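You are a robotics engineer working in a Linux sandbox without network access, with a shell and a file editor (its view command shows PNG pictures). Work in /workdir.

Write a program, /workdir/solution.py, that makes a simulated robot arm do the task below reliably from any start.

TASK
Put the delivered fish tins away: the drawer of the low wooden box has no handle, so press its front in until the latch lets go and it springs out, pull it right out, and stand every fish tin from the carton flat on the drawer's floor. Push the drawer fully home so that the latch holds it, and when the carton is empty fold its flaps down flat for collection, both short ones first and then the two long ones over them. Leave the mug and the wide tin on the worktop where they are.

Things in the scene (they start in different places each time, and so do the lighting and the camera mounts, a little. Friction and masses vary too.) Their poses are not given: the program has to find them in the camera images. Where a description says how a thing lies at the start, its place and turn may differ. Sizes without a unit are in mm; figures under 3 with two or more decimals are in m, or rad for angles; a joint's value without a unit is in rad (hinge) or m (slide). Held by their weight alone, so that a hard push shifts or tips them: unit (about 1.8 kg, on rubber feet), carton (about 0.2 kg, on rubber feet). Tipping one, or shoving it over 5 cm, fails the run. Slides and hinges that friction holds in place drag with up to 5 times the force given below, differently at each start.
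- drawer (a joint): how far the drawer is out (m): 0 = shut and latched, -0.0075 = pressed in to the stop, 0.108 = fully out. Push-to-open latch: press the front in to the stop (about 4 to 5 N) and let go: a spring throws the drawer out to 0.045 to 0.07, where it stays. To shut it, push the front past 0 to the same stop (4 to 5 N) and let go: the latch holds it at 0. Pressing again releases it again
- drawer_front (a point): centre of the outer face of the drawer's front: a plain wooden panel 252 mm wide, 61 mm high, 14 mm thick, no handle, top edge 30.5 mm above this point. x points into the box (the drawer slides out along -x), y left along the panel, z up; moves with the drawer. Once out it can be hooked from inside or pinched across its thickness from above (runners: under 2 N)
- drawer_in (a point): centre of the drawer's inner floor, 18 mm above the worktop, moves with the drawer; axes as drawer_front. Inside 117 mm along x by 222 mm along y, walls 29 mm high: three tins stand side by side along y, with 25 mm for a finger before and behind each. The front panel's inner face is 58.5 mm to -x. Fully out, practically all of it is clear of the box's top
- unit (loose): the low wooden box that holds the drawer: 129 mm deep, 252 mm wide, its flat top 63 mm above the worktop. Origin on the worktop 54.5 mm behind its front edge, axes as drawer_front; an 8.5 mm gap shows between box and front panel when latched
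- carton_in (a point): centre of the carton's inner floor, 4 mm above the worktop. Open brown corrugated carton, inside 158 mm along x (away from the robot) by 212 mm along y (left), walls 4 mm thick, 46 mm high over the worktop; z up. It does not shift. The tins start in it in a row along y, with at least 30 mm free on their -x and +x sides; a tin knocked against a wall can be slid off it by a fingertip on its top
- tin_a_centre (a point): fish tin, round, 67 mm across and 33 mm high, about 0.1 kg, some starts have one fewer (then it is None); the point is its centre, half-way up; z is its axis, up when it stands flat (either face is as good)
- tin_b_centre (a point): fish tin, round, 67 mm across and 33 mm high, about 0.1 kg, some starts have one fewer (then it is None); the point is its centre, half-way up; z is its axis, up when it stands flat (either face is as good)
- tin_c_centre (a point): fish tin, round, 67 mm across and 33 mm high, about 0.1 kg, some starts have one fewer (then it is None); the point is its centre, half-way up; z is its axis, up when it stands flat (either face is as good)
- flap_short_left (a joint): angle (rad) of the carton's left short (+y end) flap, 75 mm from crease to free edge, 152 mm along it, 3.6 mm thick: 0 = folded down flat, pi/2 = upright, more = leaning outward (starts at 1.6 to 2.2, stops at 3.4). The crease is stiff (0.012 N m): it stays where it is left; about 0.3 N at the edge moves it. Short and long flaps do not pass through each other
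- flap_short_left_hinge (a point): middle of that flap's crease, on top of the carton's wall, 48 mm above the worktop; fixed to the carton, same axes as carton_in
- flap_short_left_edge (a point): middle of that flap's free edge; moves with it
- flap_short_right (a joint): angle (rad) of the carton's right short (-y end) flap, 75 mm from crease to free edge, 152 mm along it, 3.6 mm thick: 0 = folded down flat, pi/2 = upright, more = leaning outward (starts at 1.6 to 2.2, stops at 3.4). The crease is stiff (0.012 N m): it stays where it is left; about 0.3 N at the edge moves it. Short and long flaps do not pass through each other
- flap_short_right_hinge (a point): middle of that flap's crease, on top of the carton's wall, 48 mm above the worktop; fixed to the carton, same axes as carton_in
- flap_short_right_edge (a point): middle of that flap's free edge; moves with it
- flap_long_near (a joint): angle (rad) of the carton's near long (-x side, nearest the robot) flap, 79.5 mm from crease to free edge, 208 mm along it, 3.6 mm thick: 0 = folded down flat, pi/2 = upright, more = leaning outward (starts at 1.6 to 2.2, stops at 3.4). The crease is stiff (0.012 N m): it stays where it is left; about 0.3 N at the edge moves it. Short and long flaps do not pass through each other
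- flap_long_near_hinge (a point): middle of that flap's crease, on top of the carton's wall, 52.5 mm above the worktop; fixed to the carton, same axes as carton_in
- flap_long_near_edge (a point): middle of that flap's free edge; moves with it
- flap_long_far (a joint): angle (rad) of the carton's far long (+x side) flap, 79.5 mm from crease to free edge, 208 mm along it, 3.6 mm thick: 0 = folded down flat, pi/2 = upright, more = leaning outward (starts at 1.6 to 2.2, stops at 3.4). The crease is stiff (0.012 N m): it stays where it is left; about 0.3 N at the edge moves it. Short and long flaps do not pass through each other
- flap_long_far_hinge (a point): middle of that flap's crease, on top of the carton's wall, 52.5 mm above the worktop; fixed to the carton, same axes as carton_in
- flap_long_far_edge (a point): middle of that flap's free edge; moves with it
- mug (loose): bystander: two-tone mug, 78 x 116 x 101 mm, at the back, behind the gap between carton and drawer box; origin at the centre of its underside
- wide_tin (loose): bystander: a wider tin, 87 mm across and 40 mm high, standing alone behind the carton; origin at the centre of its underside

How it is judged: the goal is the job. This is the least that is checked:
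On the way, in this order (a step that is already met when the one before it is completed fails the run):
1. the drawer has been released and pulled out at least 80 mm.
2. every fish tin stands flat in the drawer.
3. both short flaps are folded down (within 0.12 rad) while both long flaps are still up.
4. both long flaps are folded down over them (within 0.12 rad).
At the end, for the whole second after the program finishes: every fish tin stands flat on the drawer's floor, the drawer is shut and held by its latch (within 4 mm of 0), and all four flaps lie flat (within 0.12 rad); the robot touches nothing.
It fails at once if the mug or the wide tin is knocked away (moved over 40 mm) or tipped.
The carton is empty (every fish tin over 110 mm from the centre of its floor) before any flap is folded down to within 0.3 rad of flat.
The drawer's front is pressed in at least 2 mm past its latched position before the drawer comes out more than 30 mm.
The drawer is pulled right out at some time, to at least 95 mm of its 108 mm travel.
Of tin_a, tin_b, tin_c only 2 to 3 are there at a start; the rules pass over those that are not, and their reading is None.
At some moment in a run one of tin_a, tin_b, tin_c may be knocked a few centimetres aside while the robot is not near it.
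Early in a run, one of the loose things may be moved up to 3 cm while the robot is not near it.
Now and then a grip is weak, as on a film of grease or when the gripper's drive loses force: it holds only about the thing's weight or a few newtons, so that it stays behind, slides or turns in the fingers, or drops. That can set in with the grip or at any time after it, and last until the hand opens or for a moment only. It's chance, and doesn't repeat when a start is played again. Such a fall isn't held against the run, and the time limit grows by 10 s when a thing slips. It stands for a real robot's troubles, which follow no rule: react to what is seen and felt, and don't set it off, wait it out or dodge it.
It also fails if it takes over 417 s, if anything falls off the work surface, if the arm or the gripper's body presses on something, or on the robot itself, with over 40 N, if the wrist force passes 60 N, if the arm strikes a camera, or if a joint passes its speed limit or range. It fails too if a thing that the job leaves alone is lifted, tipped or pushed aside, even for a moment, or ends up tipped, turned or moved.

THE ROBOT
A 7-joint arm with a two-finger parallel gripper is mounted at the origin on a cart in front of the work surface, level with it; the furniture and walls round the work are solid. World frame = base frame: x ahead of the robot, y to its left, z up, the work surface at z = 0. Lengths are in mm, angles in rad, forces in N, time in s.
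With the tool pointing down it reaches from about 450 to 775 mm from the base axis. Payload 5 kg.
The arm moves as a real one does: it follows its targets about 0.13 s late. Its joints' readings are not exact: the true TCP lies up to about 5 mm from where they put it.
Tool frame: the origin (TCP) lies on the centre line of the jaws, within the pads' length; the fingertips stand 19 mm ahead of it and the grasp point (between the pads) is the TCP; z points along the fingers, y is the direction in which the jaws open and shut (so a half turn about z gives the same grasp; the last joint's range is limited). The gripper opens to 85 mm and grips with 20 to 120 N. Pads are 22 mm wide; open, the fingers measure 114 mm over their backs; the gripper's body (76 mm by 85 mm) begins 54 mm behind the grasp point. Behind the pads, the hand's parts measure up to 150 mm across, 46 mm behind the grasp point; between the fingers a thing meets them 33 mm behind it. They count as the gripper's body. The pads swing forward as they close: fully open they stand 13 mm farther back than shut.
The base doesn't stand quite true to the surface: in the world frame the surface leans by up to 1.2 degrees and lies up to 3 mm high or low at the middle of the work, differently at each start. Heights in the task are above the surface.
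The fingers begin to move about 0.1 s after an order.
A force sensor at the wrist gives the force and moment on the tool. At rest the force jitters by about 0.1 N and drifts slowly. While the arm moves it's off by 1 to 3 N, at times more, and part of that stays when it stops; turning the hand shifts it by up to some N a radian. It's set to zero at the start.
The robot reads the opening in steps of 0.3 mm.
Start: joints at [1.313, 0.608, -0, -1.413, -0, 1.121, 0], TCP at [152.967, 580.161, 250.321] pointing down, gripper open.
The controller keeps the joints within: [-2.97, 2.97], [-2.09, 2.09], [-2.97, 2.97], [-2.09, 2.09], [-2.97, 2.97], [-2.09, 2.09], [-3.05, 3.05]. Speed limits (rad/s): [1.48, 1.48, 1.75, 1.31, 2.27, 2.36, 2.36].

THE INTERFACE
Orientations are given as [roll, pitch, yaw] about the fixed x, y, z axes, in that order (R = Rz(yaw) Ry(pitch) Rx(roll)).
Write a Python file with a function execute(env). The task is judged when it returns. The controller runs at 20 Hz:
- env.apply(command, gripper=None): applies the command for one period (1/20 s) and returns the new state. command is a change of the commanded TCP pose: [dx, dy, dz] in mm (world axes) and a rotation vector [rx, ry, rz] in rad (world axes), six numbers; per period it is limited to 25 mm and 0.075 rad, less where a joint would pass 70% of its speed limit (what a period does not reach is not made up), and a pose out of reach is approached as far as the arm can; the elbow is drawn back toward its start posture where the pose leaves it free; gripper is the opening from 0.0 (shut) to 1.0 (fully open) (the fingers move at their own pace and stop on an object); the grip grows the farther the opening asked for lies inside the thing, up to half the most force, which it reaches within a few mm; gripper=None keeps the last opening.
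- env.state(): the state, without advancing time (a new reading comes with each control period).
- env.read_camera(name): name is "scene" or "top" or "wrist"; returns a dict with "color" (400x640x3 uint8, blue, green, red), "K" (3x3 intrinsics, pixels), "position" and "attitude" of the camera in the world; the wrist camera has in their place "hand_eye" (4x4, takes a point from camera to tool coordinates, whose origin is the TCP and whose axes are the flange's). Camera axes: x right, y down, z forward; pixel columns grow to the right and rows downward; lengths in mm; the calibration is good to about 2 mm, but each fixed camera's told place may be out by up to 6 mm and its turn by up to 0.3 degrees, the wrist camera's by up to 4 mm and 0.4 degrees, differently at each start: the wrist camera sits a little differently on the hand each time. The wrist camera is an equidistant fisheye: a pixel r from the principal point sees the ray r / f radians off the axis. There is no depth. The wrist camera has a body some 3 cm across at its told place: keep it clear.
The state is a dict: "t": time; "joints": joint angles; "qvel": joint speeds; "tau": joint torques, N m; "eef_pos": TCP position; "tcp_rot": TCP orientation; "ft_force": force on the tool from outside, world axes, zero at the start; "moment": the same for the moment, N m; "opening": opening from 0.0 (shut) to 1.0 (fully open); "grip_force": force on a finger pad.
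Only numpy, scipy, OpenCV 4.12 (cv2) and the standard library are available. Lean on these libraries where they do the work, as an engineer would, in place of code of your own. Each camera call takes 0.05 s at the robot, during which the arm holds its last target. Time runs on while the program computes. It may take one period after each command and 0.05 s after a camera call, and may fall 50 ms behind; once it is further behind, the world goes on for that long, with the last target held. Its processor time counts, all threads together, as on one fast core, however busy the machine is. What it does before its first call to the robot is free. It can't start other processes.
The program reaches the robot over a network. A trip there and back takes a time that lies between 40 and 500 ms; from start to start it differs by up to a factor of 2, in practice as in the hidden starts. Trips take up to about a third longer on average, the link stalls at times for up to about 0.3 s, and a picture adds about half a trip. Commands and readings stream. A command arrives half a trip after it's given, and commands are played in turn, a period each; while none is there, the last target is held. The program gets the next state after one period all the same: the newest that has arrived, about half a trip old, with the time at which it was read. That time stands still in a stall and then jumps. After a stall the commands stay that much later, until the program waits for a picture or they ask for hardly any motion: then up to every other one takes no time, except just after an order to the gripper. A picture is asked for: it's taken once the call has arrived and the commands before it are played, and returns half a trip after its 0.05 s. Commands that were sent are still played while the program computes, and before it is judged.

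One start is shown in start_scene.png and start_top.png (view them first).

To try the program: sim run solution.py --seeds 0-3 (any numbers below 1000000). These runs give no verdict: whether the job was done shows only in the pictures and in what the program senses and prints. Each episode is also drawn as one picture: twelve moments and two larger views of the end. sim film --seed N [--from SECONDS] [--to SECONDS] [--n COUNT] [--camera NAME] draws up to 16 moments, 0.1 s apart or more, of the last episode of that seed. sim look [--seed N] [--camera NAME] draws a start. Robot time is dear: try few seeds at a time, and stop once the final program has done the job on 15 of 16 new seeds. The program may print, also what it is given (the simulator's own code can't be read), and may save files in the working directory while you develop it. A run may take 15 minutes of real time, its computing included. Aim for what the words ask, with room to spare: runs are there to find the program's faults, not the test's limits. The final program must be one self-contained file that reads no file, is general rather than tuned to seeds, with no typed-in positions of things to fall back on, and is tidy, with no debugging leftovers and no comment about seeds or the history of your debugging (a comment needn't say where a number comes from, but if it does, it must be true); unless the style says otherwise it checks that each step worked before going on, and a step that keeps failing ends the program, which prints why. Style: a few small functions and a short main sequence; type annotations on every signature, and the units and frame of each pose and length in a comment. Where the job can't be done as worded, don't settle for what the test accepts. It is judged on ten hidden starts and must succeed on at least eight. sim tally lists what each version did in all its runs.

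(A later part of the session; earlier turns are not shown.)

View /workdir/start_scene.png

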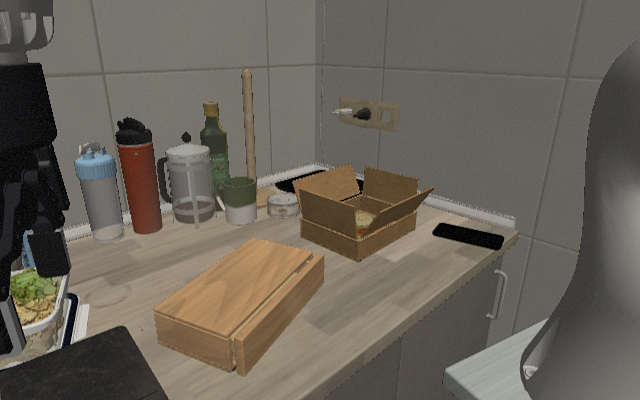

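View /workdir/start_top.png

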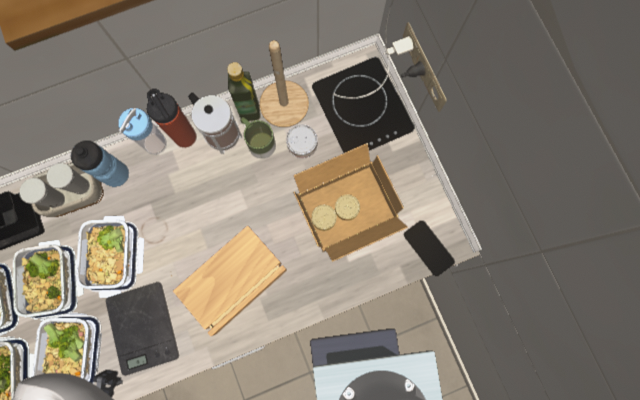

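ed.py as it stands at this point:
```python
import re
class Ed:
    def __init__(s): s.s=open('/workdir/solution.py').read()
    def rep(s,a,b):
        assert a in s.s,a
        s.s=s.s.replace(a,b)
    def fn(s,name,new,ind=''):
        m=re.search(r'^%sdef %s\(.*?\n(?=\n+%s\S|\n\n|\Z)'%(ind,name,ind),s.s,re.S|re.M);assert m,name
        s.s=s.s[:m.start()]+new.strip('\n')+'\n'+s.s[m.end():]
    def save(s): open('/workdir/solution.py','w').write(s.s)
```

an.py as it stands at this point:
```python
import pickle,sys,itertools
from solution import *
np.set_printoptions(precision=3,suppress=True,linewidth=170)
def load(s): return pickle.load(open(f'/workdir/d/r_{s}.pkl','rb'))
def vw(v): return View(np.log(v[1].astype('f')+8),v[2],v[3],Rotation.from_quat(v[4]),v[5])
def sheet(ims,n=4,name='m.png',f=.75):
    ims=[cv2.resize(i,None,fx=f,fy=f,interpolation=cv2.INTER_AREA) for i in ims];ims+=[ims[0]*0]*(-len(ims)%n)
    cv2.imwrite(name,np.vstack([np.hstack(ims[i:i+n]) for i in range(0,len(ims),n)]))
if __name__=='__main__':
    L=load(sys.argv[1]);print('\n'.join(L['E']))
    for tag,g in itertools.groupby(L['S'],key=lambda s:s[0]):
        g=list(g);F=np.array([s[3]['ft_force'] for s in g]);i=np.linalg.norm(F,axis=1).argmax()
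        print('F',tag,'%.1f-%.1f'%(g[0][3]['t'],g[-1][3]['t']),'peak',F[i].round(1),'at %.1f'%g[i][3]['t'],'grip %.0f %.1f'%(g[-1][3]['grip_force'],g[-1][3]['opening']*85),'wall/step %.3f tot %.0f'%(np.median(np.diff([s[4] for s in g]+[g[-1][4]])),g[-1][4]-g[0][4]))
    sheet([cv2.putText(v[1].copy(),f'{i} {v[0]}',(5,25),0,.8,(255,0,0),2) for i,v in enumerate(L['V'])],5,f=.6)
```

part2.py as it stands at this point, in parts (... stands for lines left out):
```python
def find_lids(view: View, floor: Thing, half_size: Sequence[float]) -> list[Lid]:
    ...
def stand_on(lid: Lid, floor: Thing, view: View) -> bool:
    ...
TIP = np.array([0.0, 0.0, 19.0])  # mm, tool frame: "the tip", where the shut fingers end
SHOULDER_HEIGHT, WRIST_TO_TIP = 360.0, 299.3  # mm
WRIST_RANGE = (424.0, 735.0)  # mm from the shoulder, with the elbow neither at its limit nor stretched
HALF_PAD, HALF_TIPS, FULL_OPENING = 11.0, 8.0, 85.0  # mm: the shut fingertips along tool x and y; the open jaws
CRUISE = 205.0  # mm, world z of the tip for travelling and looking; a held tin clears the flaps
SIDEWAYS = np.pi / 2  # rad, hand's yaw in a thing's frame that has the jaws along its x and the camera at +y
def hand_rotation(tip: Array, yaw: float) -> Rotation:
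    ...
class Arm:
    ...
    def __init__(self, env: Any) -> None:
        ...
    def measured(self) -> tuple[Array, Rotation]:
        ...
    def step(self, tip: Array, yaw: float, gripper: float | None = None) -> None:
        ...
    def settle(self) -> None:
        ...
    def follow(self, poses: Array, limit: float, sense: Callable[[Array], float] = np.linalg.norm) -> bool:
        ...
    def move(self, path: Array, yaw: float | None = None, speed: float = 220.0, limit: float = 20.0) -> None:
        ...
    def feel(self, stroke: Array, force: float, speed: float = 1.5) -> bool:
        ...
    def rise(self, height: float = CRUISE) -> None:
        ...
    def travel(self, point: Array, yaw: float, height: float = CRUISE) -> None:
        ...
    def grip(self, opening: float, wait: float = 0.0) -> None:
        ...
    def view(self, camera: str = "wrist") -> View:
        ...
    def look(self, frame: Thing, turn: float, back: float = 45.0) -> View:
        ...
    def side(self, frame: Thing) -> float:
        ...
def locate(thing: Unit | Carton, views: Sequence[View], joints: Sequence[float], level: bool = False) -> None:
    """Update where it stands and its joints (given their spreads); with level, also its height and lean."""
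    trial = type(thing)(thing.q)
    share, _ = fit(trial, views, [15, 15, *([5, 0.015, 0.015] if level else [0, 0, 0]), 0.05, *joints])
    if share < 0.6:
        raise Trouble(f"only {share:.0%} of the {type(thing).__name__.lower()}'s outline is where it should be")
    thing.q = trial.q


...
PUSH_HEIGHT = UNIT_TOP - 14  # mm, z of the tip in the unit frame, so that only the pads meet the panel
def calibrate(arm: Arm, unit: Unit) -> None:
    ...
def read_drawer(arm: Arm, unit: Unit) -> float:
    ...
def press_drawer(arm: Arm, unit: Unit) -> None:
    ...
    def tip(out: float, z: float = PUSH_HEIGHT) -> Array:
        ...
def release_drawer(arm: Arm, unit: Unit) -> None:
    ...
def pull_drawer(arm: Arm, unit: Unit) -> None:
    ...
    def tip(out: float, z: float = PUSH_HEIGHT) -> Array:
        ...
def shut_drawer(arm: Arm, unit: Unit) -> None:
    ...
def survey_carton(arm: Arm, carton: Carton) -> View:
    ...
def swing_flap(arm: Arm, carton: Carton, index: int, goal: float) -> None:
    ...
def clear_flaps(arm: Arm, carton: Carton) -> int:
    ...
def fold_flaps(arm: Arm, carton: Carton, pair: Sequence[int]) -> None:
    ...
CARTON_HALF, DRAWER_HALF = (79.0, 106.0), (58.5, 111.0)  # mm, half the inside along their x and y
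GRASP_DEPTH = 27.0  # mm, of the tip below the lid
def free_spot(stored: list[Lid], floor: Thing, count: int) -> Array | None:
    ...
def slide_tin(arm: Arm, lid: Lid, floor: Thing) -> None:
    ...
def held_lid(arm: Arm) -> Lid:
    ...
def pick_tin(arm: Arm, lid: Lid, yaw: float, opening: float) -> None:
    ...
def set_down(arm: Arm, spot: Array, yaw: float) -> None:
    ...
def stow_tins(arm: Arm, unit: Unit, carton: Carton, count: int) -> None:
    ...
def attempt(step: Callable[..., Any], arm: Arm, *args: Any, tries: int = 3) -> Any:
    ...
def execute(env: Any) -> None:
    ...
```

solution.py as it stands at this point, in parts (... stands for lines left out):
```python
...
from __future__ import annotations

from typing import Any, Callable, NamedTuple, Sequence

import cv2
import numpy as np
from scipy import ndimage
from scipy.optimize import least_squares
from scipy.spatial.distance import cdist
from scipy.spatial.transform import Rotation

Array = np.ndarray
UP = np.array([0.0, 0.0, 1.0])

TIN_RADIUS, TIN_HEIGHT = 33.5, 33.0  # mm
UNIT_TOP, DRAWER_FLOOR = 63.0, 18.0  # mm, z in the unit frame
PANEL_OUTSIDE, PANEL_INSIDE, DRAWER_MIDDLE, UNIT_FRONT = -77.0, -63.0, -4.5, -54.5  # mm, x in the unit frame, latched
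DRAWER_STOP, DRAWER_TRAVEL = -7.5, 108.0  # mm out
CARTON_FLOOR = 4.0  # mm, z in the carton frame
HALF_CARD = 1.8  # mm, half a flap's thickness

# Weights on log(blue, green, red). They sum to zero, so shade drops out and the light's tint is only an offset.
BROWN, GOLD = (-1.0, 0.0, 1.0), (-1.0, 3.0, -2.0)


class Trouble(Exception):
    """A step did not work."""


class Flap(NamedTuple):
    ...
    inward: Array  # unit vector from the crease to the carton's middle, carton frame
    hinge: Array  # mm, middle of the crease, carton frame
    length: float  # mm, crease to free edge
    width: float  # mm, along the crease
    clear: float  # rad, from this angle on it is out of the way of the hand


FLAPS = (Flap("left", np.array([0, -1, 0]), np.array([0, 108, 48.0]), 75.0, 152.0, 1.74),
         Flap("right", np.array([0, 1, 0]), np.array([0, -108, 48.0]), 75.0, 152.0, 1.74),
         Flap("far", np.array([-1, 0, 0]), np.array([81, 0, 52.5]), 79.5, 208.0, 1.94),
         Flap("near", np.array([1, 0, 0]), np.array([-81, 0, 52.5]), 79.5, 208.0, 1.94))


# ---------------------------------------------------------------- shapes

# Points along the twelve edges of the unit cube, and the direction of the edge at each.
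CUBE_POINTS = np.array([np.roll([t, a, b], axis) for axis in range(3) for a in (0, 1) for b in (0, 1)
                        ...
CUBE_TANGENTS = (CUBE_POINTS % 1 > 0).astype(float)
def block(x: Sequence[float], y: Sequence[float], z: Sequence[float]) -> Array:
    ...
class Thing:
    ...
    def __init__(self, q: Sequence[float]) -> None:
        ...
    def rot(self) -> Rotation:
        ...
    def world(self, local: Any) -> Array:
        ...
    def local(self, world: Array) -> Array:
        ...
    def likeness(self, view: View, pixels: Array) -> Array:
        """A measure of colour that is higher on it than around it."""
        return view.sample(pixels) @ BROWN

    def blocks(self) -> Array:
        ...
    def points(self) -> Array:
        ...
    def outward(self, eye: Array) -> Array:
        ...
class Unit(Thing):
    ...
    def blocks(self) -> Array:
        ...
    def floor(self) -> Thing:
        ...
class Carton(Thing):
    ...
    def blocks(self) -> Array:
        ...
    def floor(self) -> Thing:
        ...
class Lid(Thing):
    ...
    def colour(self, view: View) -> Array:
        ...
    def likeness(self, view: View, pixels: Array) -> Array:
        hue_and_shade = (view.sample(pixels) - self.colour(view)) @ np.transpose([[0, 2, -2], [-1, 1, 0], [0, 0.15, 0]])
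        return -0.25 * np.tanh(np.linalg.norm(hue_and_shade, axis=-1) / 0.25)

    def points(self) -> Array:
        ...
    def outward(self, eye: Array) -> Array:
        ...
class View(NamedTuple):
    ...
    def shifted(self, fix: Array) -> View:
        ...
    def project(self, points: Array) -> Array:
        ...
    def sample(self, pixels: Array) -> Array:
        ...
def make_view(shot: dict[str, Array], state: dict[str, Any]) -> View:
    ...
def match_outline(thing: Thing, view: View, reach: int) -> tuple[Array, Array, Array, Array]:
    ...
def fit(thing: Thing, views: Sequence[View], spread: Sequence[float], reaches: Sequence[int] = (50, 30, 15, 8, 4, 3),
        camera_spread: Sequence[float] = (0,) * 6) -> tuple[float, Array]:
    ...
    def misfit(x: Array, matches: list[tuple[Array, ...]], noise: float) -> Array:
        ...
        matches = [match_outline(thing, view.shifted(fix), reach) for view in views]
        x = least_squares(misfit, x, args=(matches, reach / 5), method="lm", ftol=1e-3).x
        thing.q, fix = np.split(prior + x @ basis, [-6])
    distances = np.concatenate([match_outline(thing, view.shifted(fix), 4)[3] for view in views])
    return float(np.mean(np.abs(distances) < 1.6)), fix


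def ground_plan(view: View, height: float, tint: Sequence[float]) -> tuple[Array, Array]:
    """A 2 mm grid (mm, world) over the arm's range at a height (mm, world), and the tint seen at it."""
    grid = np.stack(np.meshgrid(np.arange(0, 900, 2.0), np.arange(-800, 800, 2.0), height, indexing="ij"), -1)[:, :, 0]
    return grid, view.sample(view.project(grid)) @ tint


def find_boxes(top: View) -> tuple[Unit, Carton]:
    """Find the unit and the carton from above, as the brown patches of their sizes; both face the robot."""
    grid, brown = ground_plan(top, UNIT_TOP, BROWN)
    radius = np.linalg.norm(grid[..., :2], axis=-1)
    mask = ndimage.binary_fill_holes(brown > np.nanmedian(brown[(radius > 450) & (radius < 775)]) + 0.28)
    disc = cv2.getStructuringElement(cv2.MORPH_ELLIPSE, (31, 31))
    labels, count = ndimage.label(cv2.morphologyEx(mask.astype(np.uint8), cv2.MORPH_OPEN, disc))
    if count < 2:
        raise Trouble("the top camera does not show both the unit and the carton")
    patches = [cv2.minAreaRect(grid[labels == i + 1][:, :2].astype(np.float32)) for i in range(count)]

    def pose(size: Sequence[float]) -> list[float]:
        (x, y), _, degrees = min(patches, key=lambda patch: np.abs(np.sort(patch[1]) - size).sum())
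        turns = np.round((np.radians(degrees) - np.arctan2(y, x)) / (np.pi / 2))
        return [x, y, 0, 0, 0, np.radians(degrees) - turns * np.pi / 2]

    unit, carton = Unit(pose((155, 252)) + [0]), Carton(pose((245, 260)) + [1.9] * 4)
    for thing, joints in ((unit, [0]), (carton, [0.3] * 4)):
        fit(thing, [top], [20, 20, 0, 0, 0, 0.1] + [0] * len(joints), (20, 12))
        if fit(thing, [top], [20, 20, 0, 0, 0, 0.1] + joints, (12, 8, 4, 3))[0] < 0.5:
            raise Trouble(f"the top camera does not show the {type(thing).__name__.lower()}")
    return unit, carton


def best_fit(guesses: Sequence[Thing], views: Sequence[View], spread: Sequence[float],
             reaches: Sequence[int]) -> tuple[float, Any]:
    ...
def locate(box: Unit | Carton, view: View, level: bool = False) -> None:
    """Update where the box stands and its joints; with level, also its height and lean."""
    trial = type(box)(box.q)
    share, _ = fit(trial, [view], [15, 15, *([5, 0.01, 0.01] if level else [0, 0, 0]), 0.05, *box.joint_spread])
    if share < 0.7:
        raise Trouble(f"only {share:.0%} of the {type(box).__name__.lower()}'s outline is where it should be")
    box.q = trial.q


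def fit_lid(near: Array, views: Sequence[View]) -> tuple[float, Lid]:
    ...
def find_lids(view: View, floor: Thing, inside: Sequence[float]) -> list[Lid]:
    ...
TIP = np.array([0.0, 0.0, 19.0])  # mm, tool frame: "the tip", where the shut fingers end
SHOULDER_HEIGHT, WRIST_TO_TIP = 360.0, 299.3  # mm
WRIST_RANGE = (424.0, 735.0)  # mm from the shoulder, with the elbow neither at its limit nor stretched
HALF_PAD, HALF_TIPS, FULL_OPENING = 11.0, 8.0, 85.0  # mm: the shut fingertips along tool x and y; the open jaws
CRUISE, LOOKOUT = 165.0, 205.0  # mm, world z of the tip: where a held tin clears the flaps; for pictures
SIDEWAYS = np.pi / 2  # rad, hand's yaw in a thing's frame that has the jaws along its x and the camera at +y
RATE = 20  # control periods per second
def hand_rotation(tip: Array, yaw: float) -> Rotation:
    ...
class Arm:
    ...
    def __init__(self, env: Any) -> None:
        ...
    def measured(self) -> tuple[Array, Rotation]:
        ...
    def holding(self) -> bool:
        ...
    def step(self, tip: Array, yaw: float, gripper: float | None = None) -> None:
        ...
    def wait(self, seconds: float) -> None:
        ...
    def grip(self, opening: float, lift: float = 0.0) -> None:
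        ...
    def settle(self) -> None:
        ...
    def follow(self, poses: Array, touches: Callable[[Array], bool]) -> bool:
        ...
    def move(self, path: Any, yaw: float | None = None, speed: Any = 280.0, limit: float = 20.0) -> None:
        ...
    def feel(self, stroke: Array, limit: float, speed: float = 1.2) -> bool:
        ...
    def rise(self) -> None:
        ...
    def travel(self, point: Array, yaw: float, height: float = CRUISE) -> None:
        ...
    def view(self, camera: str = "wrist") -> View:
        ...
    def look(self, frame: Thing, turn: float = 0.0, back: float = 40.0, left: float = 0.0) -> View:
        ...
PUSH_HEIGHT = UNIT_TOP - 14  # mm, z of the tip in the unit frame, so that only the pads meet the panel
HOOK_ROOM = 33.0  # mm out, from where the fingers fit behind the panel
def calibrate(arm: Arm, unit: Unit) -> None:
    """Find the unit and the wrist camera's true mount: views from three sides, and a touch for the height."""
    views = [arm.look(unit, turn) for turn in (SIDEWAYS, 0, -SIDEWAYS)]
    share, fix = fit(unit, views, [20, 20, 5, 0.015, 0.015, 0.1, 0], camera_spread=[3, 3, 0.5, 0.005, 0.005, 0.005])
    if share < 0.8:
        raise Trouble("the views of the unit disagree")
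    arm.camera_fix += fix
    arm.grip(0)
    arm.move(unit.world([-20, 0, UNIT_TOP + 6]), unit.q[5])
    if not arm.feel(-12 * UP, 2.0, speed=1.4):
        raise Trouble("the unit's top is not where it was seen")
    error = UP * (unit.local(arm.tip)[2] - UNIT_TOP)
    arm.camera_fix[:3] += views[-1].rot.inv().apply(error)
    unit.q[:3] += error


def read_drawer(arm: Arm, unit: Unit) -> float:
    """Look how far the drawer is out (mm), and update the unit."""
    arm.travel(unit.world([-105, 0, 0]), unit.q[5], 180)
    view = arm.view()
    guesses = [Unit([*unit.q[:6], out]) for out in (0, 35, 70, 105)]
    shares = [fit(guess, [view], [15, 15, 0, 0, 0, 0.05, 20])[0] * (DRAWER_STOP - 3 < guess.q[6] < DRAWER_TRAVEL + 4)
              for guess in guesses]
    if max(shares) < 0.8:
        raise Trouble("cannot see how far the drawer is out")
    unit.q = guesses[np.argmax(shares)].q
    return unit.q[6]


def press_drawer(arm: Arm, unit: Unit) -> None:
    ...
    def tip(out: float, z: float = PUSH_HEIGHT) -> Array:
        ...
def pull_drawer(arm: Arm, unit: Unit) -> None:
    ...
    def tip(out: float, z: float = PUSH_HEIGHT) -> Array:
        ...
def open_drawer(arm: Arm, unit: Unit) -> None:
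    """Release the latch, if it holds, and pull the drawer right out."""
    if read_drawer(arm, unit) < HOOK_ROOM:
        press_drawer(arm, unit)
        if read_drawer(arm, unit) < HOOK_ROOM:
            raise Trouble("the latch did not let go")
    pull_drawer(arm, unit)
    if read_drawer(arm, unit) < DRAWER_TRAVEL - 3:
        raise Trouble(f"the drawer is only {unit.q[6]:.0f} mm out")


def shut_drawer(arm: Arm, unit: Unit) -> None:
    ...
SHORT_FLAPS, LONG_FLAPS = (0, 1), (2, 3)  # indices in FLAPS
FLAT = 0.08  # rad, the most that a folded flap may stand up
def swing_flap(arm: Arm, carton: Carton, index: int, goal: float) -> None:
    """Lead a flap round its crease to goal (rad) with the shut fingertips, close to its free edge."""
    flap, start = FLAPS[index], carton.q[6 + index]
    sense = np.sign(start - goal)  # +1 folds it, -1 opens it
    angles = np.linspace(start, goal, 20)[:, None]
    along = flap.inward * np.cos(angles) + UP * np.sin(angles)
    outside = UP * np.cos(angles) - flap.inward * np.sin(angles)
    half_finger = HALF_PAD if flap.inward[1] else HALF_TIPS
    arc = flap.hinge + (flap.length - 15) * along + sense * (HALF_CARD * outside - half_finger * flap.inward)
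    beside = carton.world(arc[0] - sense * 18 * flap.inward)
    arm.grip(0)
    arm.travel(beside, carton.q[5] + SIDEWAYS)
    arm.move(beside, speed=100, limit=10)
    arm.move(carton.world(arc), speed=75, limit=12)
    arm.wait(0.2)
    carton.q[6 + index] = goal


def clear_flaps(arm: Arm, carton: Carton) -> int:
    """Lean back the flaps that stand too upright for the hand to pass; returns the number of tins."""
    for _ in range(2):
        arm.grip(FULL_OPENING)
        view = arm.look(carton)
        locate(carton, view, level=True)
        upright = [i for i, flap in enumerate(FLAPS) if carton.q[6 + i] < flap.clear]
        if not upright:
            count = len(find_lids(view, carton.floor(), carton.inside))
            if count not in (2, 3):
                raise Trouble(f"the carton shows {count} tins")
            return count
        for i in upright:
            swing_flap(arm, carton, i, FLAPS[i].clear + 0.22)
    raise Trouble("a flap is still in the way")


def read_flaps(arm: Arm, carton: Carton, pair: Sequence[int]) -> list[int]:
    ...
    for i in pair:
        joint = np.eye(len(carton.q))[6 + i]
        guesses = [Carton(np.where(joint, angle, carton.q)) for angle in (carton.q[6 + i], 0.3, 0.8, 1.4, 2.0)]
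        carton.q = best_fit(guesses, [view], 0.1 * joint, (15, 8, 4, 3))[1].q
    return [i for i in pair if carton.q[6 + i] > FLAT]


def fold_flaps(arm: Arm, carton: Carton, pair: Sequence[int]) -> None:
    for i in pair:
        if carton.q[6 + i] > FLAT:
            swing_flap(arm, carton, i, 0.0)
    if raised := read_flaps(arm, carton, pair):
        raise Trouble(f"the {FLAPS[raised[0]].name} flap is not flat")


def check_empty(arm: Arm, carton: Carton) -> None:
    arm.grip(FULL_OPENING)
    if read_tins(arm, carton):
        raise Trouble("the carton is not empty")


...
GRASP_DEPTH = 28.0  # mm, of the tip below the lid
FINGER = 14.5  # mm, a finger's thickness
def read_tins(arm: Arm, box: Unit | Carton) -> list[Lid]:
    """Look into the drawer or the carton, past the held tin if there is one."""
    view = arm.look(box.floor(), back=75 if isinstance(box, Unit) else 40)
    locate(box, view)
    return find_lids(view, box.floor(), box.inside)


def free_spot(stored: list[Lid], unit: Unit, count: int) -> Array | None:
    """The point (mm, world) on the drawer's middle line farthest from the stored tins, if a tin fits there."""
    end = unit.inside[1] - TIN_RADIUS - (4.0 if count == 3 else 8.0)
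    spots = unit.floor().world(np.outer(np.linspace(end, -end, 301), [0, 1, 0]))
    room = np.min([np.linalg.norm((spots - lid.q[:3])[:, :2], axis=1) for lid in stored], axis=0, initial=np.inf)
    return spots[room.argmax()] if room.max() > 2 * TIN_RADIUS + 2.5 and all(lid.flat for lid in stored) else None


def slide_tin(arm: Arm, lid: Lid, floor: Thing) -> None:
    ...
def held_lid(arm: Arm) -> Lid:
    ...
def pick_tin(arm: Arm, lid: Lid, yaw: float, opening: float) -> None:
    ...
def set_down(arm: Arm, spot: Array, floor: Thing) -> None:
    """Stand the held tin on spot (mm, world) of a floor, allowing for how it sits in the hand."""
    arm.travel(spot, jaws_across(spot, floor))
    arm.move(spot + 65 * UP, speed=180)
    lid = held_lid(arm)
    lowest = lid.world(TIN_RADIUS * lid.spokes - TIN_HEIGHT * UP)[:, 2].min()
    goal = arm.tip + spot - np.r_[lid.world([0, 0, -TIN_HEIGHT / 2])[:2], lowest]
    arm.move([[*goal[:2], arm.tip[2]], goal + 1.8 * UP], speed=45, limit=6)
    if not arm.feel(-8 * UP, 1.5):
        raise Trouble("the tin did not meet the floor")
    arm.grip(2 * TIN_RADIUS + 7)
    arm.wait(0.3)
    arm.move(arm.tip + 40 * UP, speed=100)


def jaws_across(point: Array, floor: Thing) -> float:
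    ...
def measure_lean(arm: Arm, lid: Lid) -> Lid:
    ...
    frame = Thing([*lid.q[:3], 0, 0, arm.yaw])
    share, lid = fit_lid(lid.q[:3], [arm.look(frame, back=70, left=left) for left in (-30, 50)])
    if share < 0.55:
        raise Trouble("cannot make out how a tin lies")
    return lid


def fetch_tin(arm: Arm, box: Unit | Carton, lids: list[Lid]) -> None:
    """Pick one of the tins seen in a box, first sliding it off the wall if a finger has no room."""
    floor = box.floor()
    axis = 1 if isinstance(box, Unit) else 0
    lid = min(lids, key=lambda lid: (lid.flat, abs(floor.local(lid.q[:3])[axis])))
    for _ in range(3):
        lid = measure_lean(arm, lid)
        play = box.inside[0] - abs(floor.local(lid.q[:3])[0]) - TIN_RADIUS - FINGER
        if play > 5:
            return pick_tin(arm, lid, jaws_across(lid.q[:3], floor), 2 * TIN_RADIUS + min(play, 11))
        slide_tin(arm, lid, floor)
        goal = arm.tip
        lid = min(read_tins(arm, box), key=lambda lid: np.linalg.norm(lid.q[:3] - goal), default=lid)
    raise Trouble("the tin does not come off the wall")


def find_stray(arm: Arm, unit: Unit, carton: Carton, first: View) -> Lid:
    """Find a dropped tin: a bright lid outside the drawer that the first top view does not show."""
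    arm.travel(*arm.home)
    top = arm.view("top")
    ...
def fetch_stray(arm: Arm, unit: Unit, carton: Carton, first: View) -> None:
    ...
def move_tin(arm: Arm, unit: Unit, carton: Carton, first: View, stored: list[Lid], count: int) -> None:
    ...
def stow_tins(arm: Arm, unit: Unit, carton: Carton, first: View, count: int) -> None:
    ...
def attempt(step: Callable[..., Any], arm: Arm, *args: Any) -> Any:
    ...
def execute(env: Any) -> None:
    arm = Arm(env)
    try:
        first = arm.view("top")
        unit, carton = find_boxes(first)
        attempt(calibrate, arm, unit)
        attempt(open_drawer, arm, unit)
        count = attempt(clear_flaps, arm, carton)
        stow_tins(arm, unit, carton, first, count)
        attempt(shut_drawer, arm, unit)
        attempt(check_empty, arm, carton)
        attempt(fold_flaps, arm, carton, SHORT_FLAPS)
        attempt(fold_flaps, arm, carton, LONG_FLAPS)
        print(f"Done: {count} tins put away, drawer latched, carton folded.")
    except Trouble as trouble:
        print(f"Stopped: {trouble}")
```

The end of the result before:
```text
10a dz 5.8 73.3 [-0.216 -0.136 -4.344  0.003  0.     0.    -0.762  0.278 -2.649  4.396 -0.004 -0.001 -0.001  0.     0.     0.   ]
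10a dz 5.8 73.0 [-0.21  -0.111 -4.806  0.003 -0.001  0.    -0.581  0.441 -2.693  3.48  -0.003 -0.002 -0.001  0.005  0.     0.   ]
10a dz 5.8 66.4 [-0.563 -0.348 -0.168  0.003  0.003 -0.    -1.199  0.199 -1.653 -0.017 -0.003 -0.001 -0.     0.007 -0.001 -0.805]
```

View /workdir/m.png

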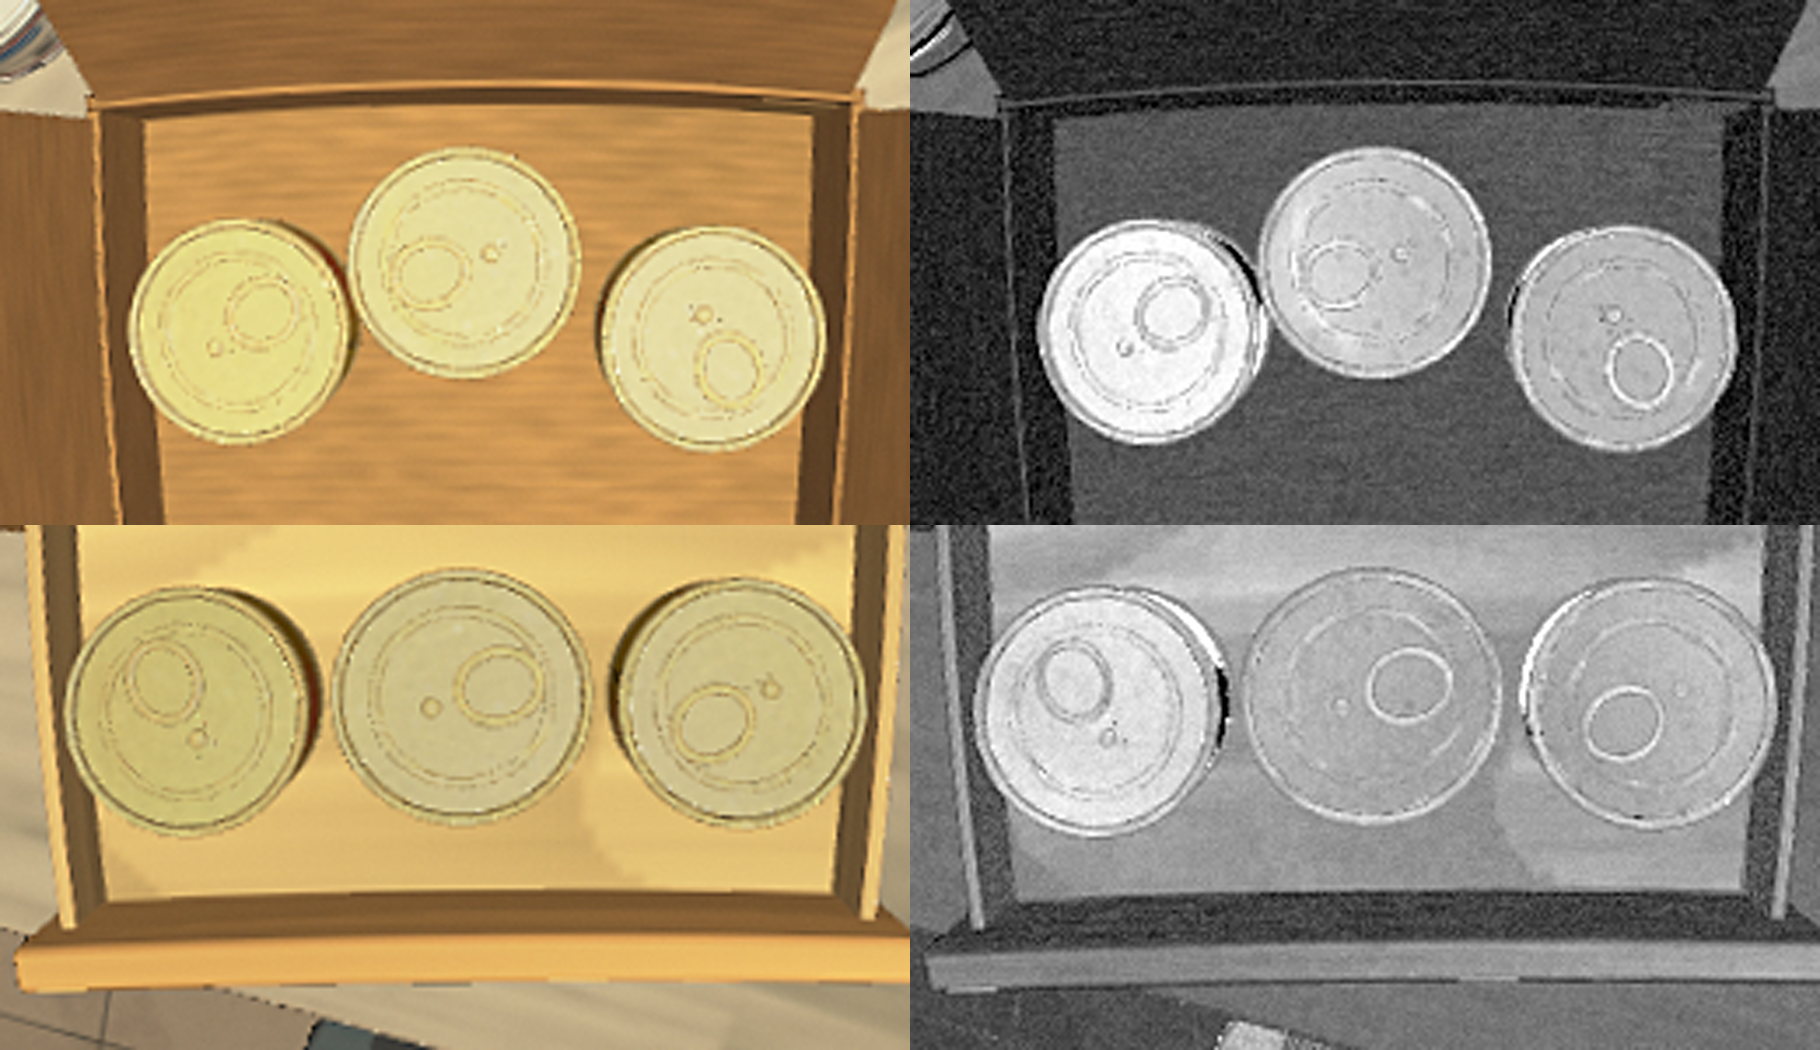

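```bash
cd /workdir; export OMP_NUM_THREADS=1; python3 - <<'E'
from ed import Ed
e=Ed()
e.rep('''# Weights on log(blue, green, red). They sum to zero, so shade drops out and the light's tint is only an offset.
BROWN, GOLD = (-1.0, 0.0, 1.0), (-1.0, 3.0, -2.0)
''','''# Weights on log(blue, green, red), where the light's tint is only an offset.
BROWN = np.array([-1.0, 0.0, 1.0])
HUE_AND_SHADE = np.array([[0, 2.5, -2.5], [-0.6, 0.6, 0], [0, 0.15, 0]]).T
''')
e.rep('''        hue_and_shade = (view.sample(pixels) - self.colour(view)) @ np.transpose([[0, 2, -2], [-1, 1, 0], [0, 0.15, 0]])
        return -0.25 * np.tanh(np.linalg.norm(hue_and_shade, axis=-1) / 0.25)
''','''        difference = np.linalg.norm((view.sample(pixels) - self.colour(view)) @ HUE_AND_SHADE, axis=-1)
        return ndimage.grey_closing(-0.3 * np.tanh(difference / 0.3), (1, 19))  # bridges the groove inside the rim
''')
e.rep('"""A measure of colour that is higher on it than around it."""','"""Along rows of pixels, a measure of colour that is higher on it than around it."""')
e.rep("height: float, tint: Sequence[float])","height: float)");e.rep("and the tint seen at it","and the colours seen at it");e.rep("view.project(grid)) @ tint","view.project(grid))")
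e.rep("    grid, brown = ground_plan(top, UNIT_TOP, BROWN)\n","    grid, colours = ground_plan(top, UNIT_TOP)\n    brown = colours @ BROWN\n")
e.fn('find_lids','''
def find_discs(view: View, height: float) -> Array:
    """The centres (mm, world) of round edges the size of a tin, taken to be at height (mm, world)."""
    grid, colours = ground_plan(view, height)
    along_x, along_y = np.gradient(cv2.GaussianBlur(colours @ HUE_AND_SHADE, None, 0.8), axis=(0, 1))
    edges = np.nan_to_num(along_x + 1j * along_y) ** 2  # squared, so that rising and falling edges agree
    edges = edges.sum(-1) / (np.abs(edges).sum(-1) + 1e-4)
    spokes = np.arange(-36, 37, 2)[:, None] + 1j * np.arange(-36, 37, 2)
    ring = (np.abs(np.abs(spokes) - TIN_RADIUS) < 2.5) * np.exp(-2j * np.angle(spokes))
    score = fftconvolve(edges, ring / np.abs(ring).sum(), "same").real
    return grid[(score > 0.3) & (score == ndimage.maximum_filter(score, 25))]


def find_lids(view: View, floor: Thing, inside: Sequence[float]) -> list[Lid]:
    """The tins on a floor, within inside (mm, either way along x and y of the floor's frame)."""
    lids = []
    for centre in find_discs(view, floor.q[2] + TIN_HEIGHT):
        if np.any(np.abs(floor.local(centre)[:2]) > inside):
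            continue
        share, lid = fit_lid(centre, [view])
        if share > 0.65:
            level = Lid([*floor.world([*floor.local(centre)[:2], TIN_HEIGHT]), *floor.q[3:6]])
            level.flat = lid.q[2] < level.q[2] + 7 and fit(level, [view], [4, 4, 0, 0, 0, 0], (5, 3))[0] > share - 0.2
            lids.append(level if level.flat else lid)
    return lids
''')
e.rep("from scipy.spatial.distance","from scipy.signal import fftconvolve\nfrom scipy.spatial.distance")
e.rep("UNIT_TOP + 6]","UNIT_TOP + 8.5]");e.rep("-12 * UP, 2.0, speed=1.4","-15 * UP, 2.0, speed=1.5")
e.rep("goal + 1.8 * UP","goal + 2.6 * UP")
e.fn('clear_flaps','''
def read_carton(arm: Arm, carton: Carton) -> list[Lid]:
    """The tins in the carton, after leaning back the flaps that stand too upright for the hand to pass."""
    for _ in range(2):
        view = arm.look(carton)
        locate(carton, view, level=True)
        upright = [i for i, flap in enumerate(FLAPS) if carton.q[6 + i] < flap.clear]
        if not upright:
            return find_lids(view, carton.floor(), carton.inside)
        for i in upright:
            swing_flap(arm, carton, i, FLAPS[i].clear + 0.25)
        arm.rise()
        arm.grip(FULL_OPENING)
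    raise Trouble("a flap is still in the way")
'''.replace("    for _ in range(2):","    arm.grip(FULL_OPENING)\n    for _ in range(2):"))
e.rep("152.0, 1.74)","152.0, 1.70)");e.rep("208.0, 1.94)","208.0, 1.90)")
e.rep('''    view = arm.look(box.floor(), back=75 if isinstance(box, Unit) else 40)''','''    view = arm.look(box.floor(), back=45)''')
e.rep("    if share < 0.7:\n","    if share < 0.6:\n")
e.rep("speed=75, limit=12","speed=90, limit=12")
e.fn('slide_tin','''
def slide_tin(arm: Arm, lid: Lid, floor: Thing, shift: Sequence[float]) -> None:
    """Draw a tin by shift (mm, the floor's frame) with the fingertips on its lid."""
    arm.grip(0)
    arm.travel(lid.q[:3], floor.q[5])
    arm.move(lid.q[:3] + (2.5 if lid.flat else 12) * UP, speed=150, limit=10)
    if not arm.feel(-18 * UP, 3.0, speed=1.0):
        raise Trouble("the tin's lid is not where it was seen")
    pressed = arm.tip - 0.3 * UP
    arm.move([pressed, pressed + floor.rot.apply(shift)], speed=[2, 25])
''')
e.fn('fetch_tin','''
def fetch_tin(arm: Arm, box: Unit | Carton, lids: list[Lid]) -> None:
    """Pick one of the tins seen in a box, first sliding it off the wall if a finger has no room."""
    floor = box.floor()
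    for _ in range(3):
        lid = measure_lean(arm, min(lids, key=lambda lid: (lid.flat, abs(floor.local(lid.q[:3])[0]))))
        x = floor.local(lid.q[:3])[0]
        play = box.inside[0] - abs(x) - TIN_RADIUS - FINGER
        if play > 5:
            return pick_tin(arm, lid, jaws_across(lid.q[:3], floor), 2 * TIN_RADIUS + min(play, 11))
        slide_tin(arm, lid, floor, [-x, 0, 0])
        if not (lids := read_tins(arm, box)):
            break
    raise Trouble("the tin does not come off the wall")
''')
e.fn('move_tin','''
def store_tin(arm: Arm, unit: Unit, carton: Carton, count: int) -> None:
    """Stand the held tin in the drawer, or back in the carton if the others have been knocked into its place."""
    spot = free_spot(read_tins(arm, unit), unit, count)
    if spot is None:
        set_down(arm, carton.floor().q[:3], carton.floor())
        raise Trouble("the tins in the drawer leave no room")
    set_down(arm, spot, unit.floor())


def make_room(arm: Arm, unit: Unit, stored: list[Lid]) -> None:
    """Of the two outer tins in the drawer, slide the one with more room to its end."""
    floor = unit.floor()
    end = unit.inside[1] - TIN_RADIUS - 3
    ys = np.array([floor.local(lid.q[:3])[1] for lid in stored])
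    index, goal = (ys.argmax(), end) if ys.max() < -ys.min() else (ys.argmin(), -end)
    slide_tin(arm, stored[index], floor, [0, goal - ys[index], 0])
''')
e.fn('stow_tins','''
def stow_tins(arm: Arm, unit: Unit, carton: Carton, first: View) -> None:
    """Move tins until the drawer shows all that the carton held standing flat."""
    waiting, stored = attempt(read_carton, arm, carton), []
    count = len(waiting)
    if count not in (2, 3):
        raise Trouble(f"the carton shows {count} tins")
    for _ in range(count + 4):
        try:
            if not arm.holding():
                if unit.q[6] < DRAWER_TRAVEL - 4:
                    open_drawer(arm, unit)
                elif not all(lid.flat for lid in stored):
                    fetch_tin(arm, unit, stored)
                elif free_spot(stored, unit, count) is None:
                    make_room(arm, unit, stored)
                elif lids := waiting or read_carton(arm, carton):
                    fetch_tin(arm, carton, lids)
                else:
                    fetch_stray(arm, unit, carton, first)
            if arm.holding():
                store_tin(arm, unit, carton, count)
        except Trouble as trouble:
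            print(f"stow_tins: {trouble}")
        waiting, stored = [], attempt(read_tins, arm, unit)
        if sum(lid.flat for lid in stored) >= count:
            return
    raise Trouble("the tins could not all be stood in the drawer")
''')
e.rep(" and all(lid.flat for lid in stored) else None"," else None")
e.save()
E
cat > t8.py <<'E'
from an import *
import time
for s in sys.argv[1:]:
    L=load(s)
    for i,v in enumerate(L['V']):
        F=[f for f in L['F'] if f[1]==i and f[0]!='Lid']
        if v[0]=='held_lid':
            G=[Lid([*(v[6]+z*UP),0,0,0]) for z in (26,14)]
            print(s,i,'held',[(round(fit(l,[vw(v)],[4,4,6,0,0,0],(20,10,5,3))[0],2),(l.q[:3]-v[6]).round(1).tolist()) for l in G])
        elif F and i>5 and v[0]!='fold_flaps':
            f=F[-1] if v[0]!='read_drawer' else max(F[1:],key=lambda f:f[4]);b=globals()[f[0]](f[3]);fl=b.floor();t=time.time();ls=find_lids(vw(v),fl,b.inside);t=time.time()-t
            D=[fit_lid(c,[vw(v)]) for c in find_discs(vw(v),fl.q[2]+33) if np.all(np.abs(fl.local(c)[:2])<b.inside)]
            print(s,i,f[0],'%.2fs'%t,[(fl.local(l.q[:3])[:2].round(1).tolist(),int(l.flat),round(fit(l,[vw(v)],[1]*6,())[0],2)) for l in ls],[(round(a,2),round(float(fl.local(l.q[:3])[2]-33),1)) for a,l in D])
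E
python3 t8.py 6b 7a 10a
```

```text
6b 6 Unit 0.40s [] []
6b 7 Carton 1.19s [([-9.6, 73.2], 1, 0.9), ([-9.3, 6.5], 1, 0.88), ([4.1, -70.3], 1, 1.0)] [(0.91, -1.7), (0.9, -2.5), (1.0, -0.9)]
6b 8 Carton 0.99s [([-9.7, 73.2], 1, 0.88), ([-9.4, 6.5], 1, 0.9), ([4.2, -70.2], 1, 1.0)] [(0.91, -1.5), (0.89, -2.2), (1.0, -1.8)]
6b 9 Unit 1.03s [] [(0.29, -5.3), (0.31, -9.6), (0.26, -6.9)]
6b 10 Unit 1.19s [] [(0.3, -0.7), (0.28, -9.2), (0.28, 1.2), (0.24, -5.5)]
6b 11 held [(0.92, [0.2, -0.5, 27.8]), (0.93, [0.2, -0.5, 27.8])]
6b 12 Unit 0.85s [([0.9, 72.3], 1, 1.0)] [(1.0, -1.7), (0.27, -1.5), (0.28, 10.3)]
6b 13 Carton 0.64s [([-9.7, 73.4], 1, 0.9), ([-9.3, 6.5], 1, 0.9)] [(0.91, -1.4), (0.89, -2.1)]
6b 14 held [(0.8, [-0.1, 1.2, 26.3]), (0.8, [-0.1, 1.2, 26.3])]
6b 15 Unit 0.65s [([0.6, 72.3], 1, 1.0)] [(1.0, -1.2), (0.27, -1.0)]
6b 16 held [(0.88, [-0.2, 0.5, 28.1]), (0.85, [-0.1, 0.4, 28.0])]
6b 17 Unit 0.58s [([0.7, 72.3], 1, 1.0), ([0.7, -73.4], 1, 1.0)] [(1.0, -1.1), (1.0, -3.0)]
6b 18 Carton 0.43s [([-10.7, 66.5], 1, 1.0)] [(1.0, -1.4)]
6b 19 held [(1.0, [-0.1, 0.7, 26.6]), (1.0, [-0.1, 0.7, 26.6])]
6b 20 Unit 0.62s [([0.6, 72.3], 1, 1.0), ([0.6, -73.4], 1, 1.0)] [(1.0, -1.2), (1.0, -1.8)]
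6b 21 held [(0.77, [-0.5, 0.7, 27.6]), (0.77, [-0.5, 0.7, 27.6])]
6b 22 Unit 0.82s [([0.8, 72.3], 1, 1.0), ([1.2, -2.2], 1, 1.0), ([0.8, -73.3], 1, 1.0)] [(0.98, -1.5), (1.0, -2.1), (1.0, -2.8)]
6b 23 Unit 0.83s [([1.0, 72.1], 1, 1.0), ([1.3, -2.3], 1, 1.0), ([1.1, -73.3], 1, 0.98)] [(1.0, -0.7), (1.0, -1.1), (1.0, -1.3)]
6b 24 Unit 0.73s [] [(0.24, 19.5), (0.12, 4.6)]
7a 6 Unit 0.78s [] [(0.28, 0.0), (0.29, 10.6)]
7a 7 Carton 1.07s [([-15.9, 65.2], 1, 0.89), ([-8.7, -1.7], 1, 0.89), ([7.2, -69.7], 1, 0.95)] [(0.91, -1.3), (0.88, -2.4), (0.98, -2.4), (0.44, 0.5)]
7a 8 Carton 1.04s [([-16.0, 64.9], 1, 0.91), ([-8.8, -1.8], 1, 0.86), ([7.1, -69.7], 1, 0.98)] [(0.91, -2.1), (0.88, -3.1), (0.93, -2.3), (0.45, 6.2)]
7a 9 Carton 1.21s [([-16.0, 64.9], 1, 0.91), ([-8.8, -1.7], 1, 0.88), ([7.1, -69.8], 1, 0.98)] [(0.88, -2.5), (0.9, -3.4), (0.96, -3.0), (0.4, -0.2)]
7a 10 held [(1.0, [-0.6, -2.1, 25.4]), (1.0, [-0.6, -2.1, 25.4])]
7a 11 Unit 0.86s [] [(0.33, 7.3), (0.33, -3.5), (0.27, -7.8)]
7a 12 held [(1.0, [-0.4, 1.7, 26.1]), (1.0, [-0.4, 1.7, 26.0])]
7a 13 Unit 1.22s [([-0.6, 72.1], 1, 1.0)] [(1.0, -2.0), (0.33, 8.5), (0.2, -3.5)]
7a 14 Carton 1.22s [([-15.9, 64.9], 1, 0.9), ([-8.9, -1.8], 1, 0.93)] [(0.38, 5.8), (0.88, -2.8), (0.93, -3.0), (0.44, 1.1)]
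7a 15 held [(1.0, [-0.6, -2.0, 25.7]), (1.0, [-0.6, -2.0, 25.7])]
7a 16 Unit 0.89s [([-0.4, 72.1], 1, 1.0)] [(1.0, -2.3), (0.32, 4.8), (0.24, 11.7)]
7a 17 held [(1.0, [0.2, -1.8, 26.1]), (1.0, [0.3, -1.8, 26.0])]
7a 18 Unit 0.59s [([-0.7, 72.0], 1, 1.0), ([1.3, -71.5], 1, 1.0)] [(1.0, -1.7), (1.0, -2.3)]
7a 19 Carton 0.61s [([-16.0, 65.0], 1, 1.0)] [(1.0, -2.5), (0.42, -1.1)]
7a 20 held [(1.0, [0.6, 0.6, 27.4]), (1.0, [0.6, 0.6, 27.4])]
7a 21 Unit 0.64s [([-0.6, 72.1], 1, 1.0), ([1.4, -71.7], 1, 1.0)] [(1.0, -1.9), (1.0, -1.6)]
7a 22 held [(0.75, [0.3, 0.6, 27.6]), (0.73, [0.4, 0.6, 27.6])]
7a 23 Unit 0.81s [([-0.4, 72.2], 1, 1.0), ([0.7, 0.2], 1, 1.0), ([1.5, -71.5], 1, 1.0)] [(1.0, -1.7), (1.0, -2.1), (1.0, -2.0)]
7a 24 Unit 0.81s [([-0.5, 72.0], 1, 1.0), ([0.4, 0.0], 1, 1.0), ([1.5, -71.6], 1, 1.0)] [(1.0, -1.6), (1.0, -2.7), (1.0, -1.7)]
7a 25 Unit 0.19s [] []
7a 26 Carton 0.21s [] []
10a 6 Unit 0.49s [] [(0.3, 2.7)]
10a 7 Carton 0.86s [([8.0, -70.4], 1, 1.0), ([29.7, 2.6], 1, 0.98), ([11.0, 70.0], 1, 0.98)] [(1.0, -2.7), (0.95, -2.9), (0.92, -1.7)]
10a 8 Carton 0.84s [([8.2, -70.4], 1, 1.0), ([11.2, 69.9], 1, 0.93), ([29.9, 2.5], 1, 1.0)] [(0.97, -3.2), (0.93, -2.5), (1.0, -2.7)]
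10a 9 Carton 0.95s [([8.3, -70.4], 1, 1.0), ([29.8, 2.5], 1, 0.98), ([11.1, 69.9], 1, 0.95)] [(1.0, -2.7), (0.98, -2.6), (0.93, -3.7)]
10a 12 held [(0.92, [-2.1, -5.9, 30.6]), (0.25, [-0.8, -2.1, 9.0])]
10a 13 Unit 0.67s [] [(0.24, 4.8), (0.25, 1.3)]
10a 14 held [(0.86, [-1.9, 3.1, 32.1]), (0.83, [-2.0, 3.3, 31.7])]
10a 15 Unit 0.68s [([0.4, 73.7], 1, 0.86)] [(0.95, -2.9), (0.27, 0.6)]
10a 16 Carton 0.62s [([29.8, 2.6], 1, 0.98), ([11.2, 69.9], 1, 0.95)] [(0.97, -2.6), (0.93, -3.2)]
10a 17 held [(0.95, [0.6, 0.7, 27.3]), (0.95, [0.6, 0.7, 27.2])]
10a 18 Unit 0.76s [([0.3, 73.7], 1, 0.92)] [(0.93, -2.5), (0.27, 3.0)]
10a 19 held [(0.88, [0.0, -1.1, 27.5]), (0.87, [0.0, -1.1, 27.5])]
10a 20 Unit 0.79s [([0.3, 73.6], 1, 0.83), ([0.6, -73.2], 1, 0.98)] [(0.96, -3.8), (0.98, -3.4)]
10a 21 Carton 0.61s [([29.8, 2.6], 1, 1.0)] [(1.0, -2.6), (0.4, -2.7)]
10a 22 Carton 0.88s [([28.8, 2.6], 1, 1.0)] [(0.36, 11.5), (1.0, -2.6), (0.31, 0.2)]
10a 23 Carton 0.71s [([28.0, 2.5], 1, 1.0)] [(1.0, -2.5), (0.37, -8.6)]
10a 24 Carton 0.65s [([27.3, 2.4], 1, 1.0)] [(1.0, -2.7), (0.33, -9.4)]
10a 25 Unit 0.67s [([0.4, 73.7], 1, 0.86), ([0.8, -73.2], 1, 0.93)] [(0.84, -3.8), (0.94, -4.3)]
10a 28 held [(0.98, [1.2, -3.1, 30.8]), (0.98, [1.3, -3.2, 30.7])]
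10a 29 Unit 0.80s [([-0.0, 73.6], 1, 0.94)] [(0.94, -4.2), (0.27, 10.6)]
10a 30 held [(0.97, [1.3, -3.0, 30.9]), (0.97, [1.3, -3.0, 30.9])]
10a 31 Unit 0.67s [([0.2, 73.5], 1, 0.86), ([0.6, -73.7], 1, 0.94)] [(0.91, -2.3), (0.98, -3.8)]
10a 32 Carton 0.68s [([27.3, 2.4], 1, 1.0)] [(1.0, -3.2), (0.38, -6.5)]
10a 33 held [(1.0, [-0.1, -1.5, 26.9]), (1.0, [-0.1, -1.5, 26.9])]
10a 34 Unit 0.66s [([0.0, 73.6], 1, 0.9), ([0.6, -73.8], 1, 1.0)] [(0.91, -2.2), (1.0, -2.8)]
10a 35 held [(0.78, [-1.3, 0.9, 26.9]), (0.78, [-1.2, 0.9, 26.9])]
10a 36 Unit 0.86s [([0.0, 73.6], 1, 0.86), ([0.9, 0.1], 1, 1.0), ([0.6, -73.7], 1, 0.98)] [(0.9, -2.8), (1.0, -2.3), (0.95, -3.7)]
10a 37 Carton 0.20s [] []
10a 39 Unit 0.91s [([0.2, 73.5], 1, 0.84), ([1.0, 0.1], 1, 1.0), ([0.8, -73.7], 1, 0.94)] [(0.92, -3.0), (1.0, -2.9), (0.98, -4.1)]
10a 40 Carton 0.19s [] []
10a 42 Unit 0.87s [([0.1, 73.6], 1, 0.88), ([0.8, 0.1], 1, 1.0), ([0.5, -73.6], 1, 1.0)] [(0.94, -1.7), (1.0, -2.8), (0.96, -4.1)]
```

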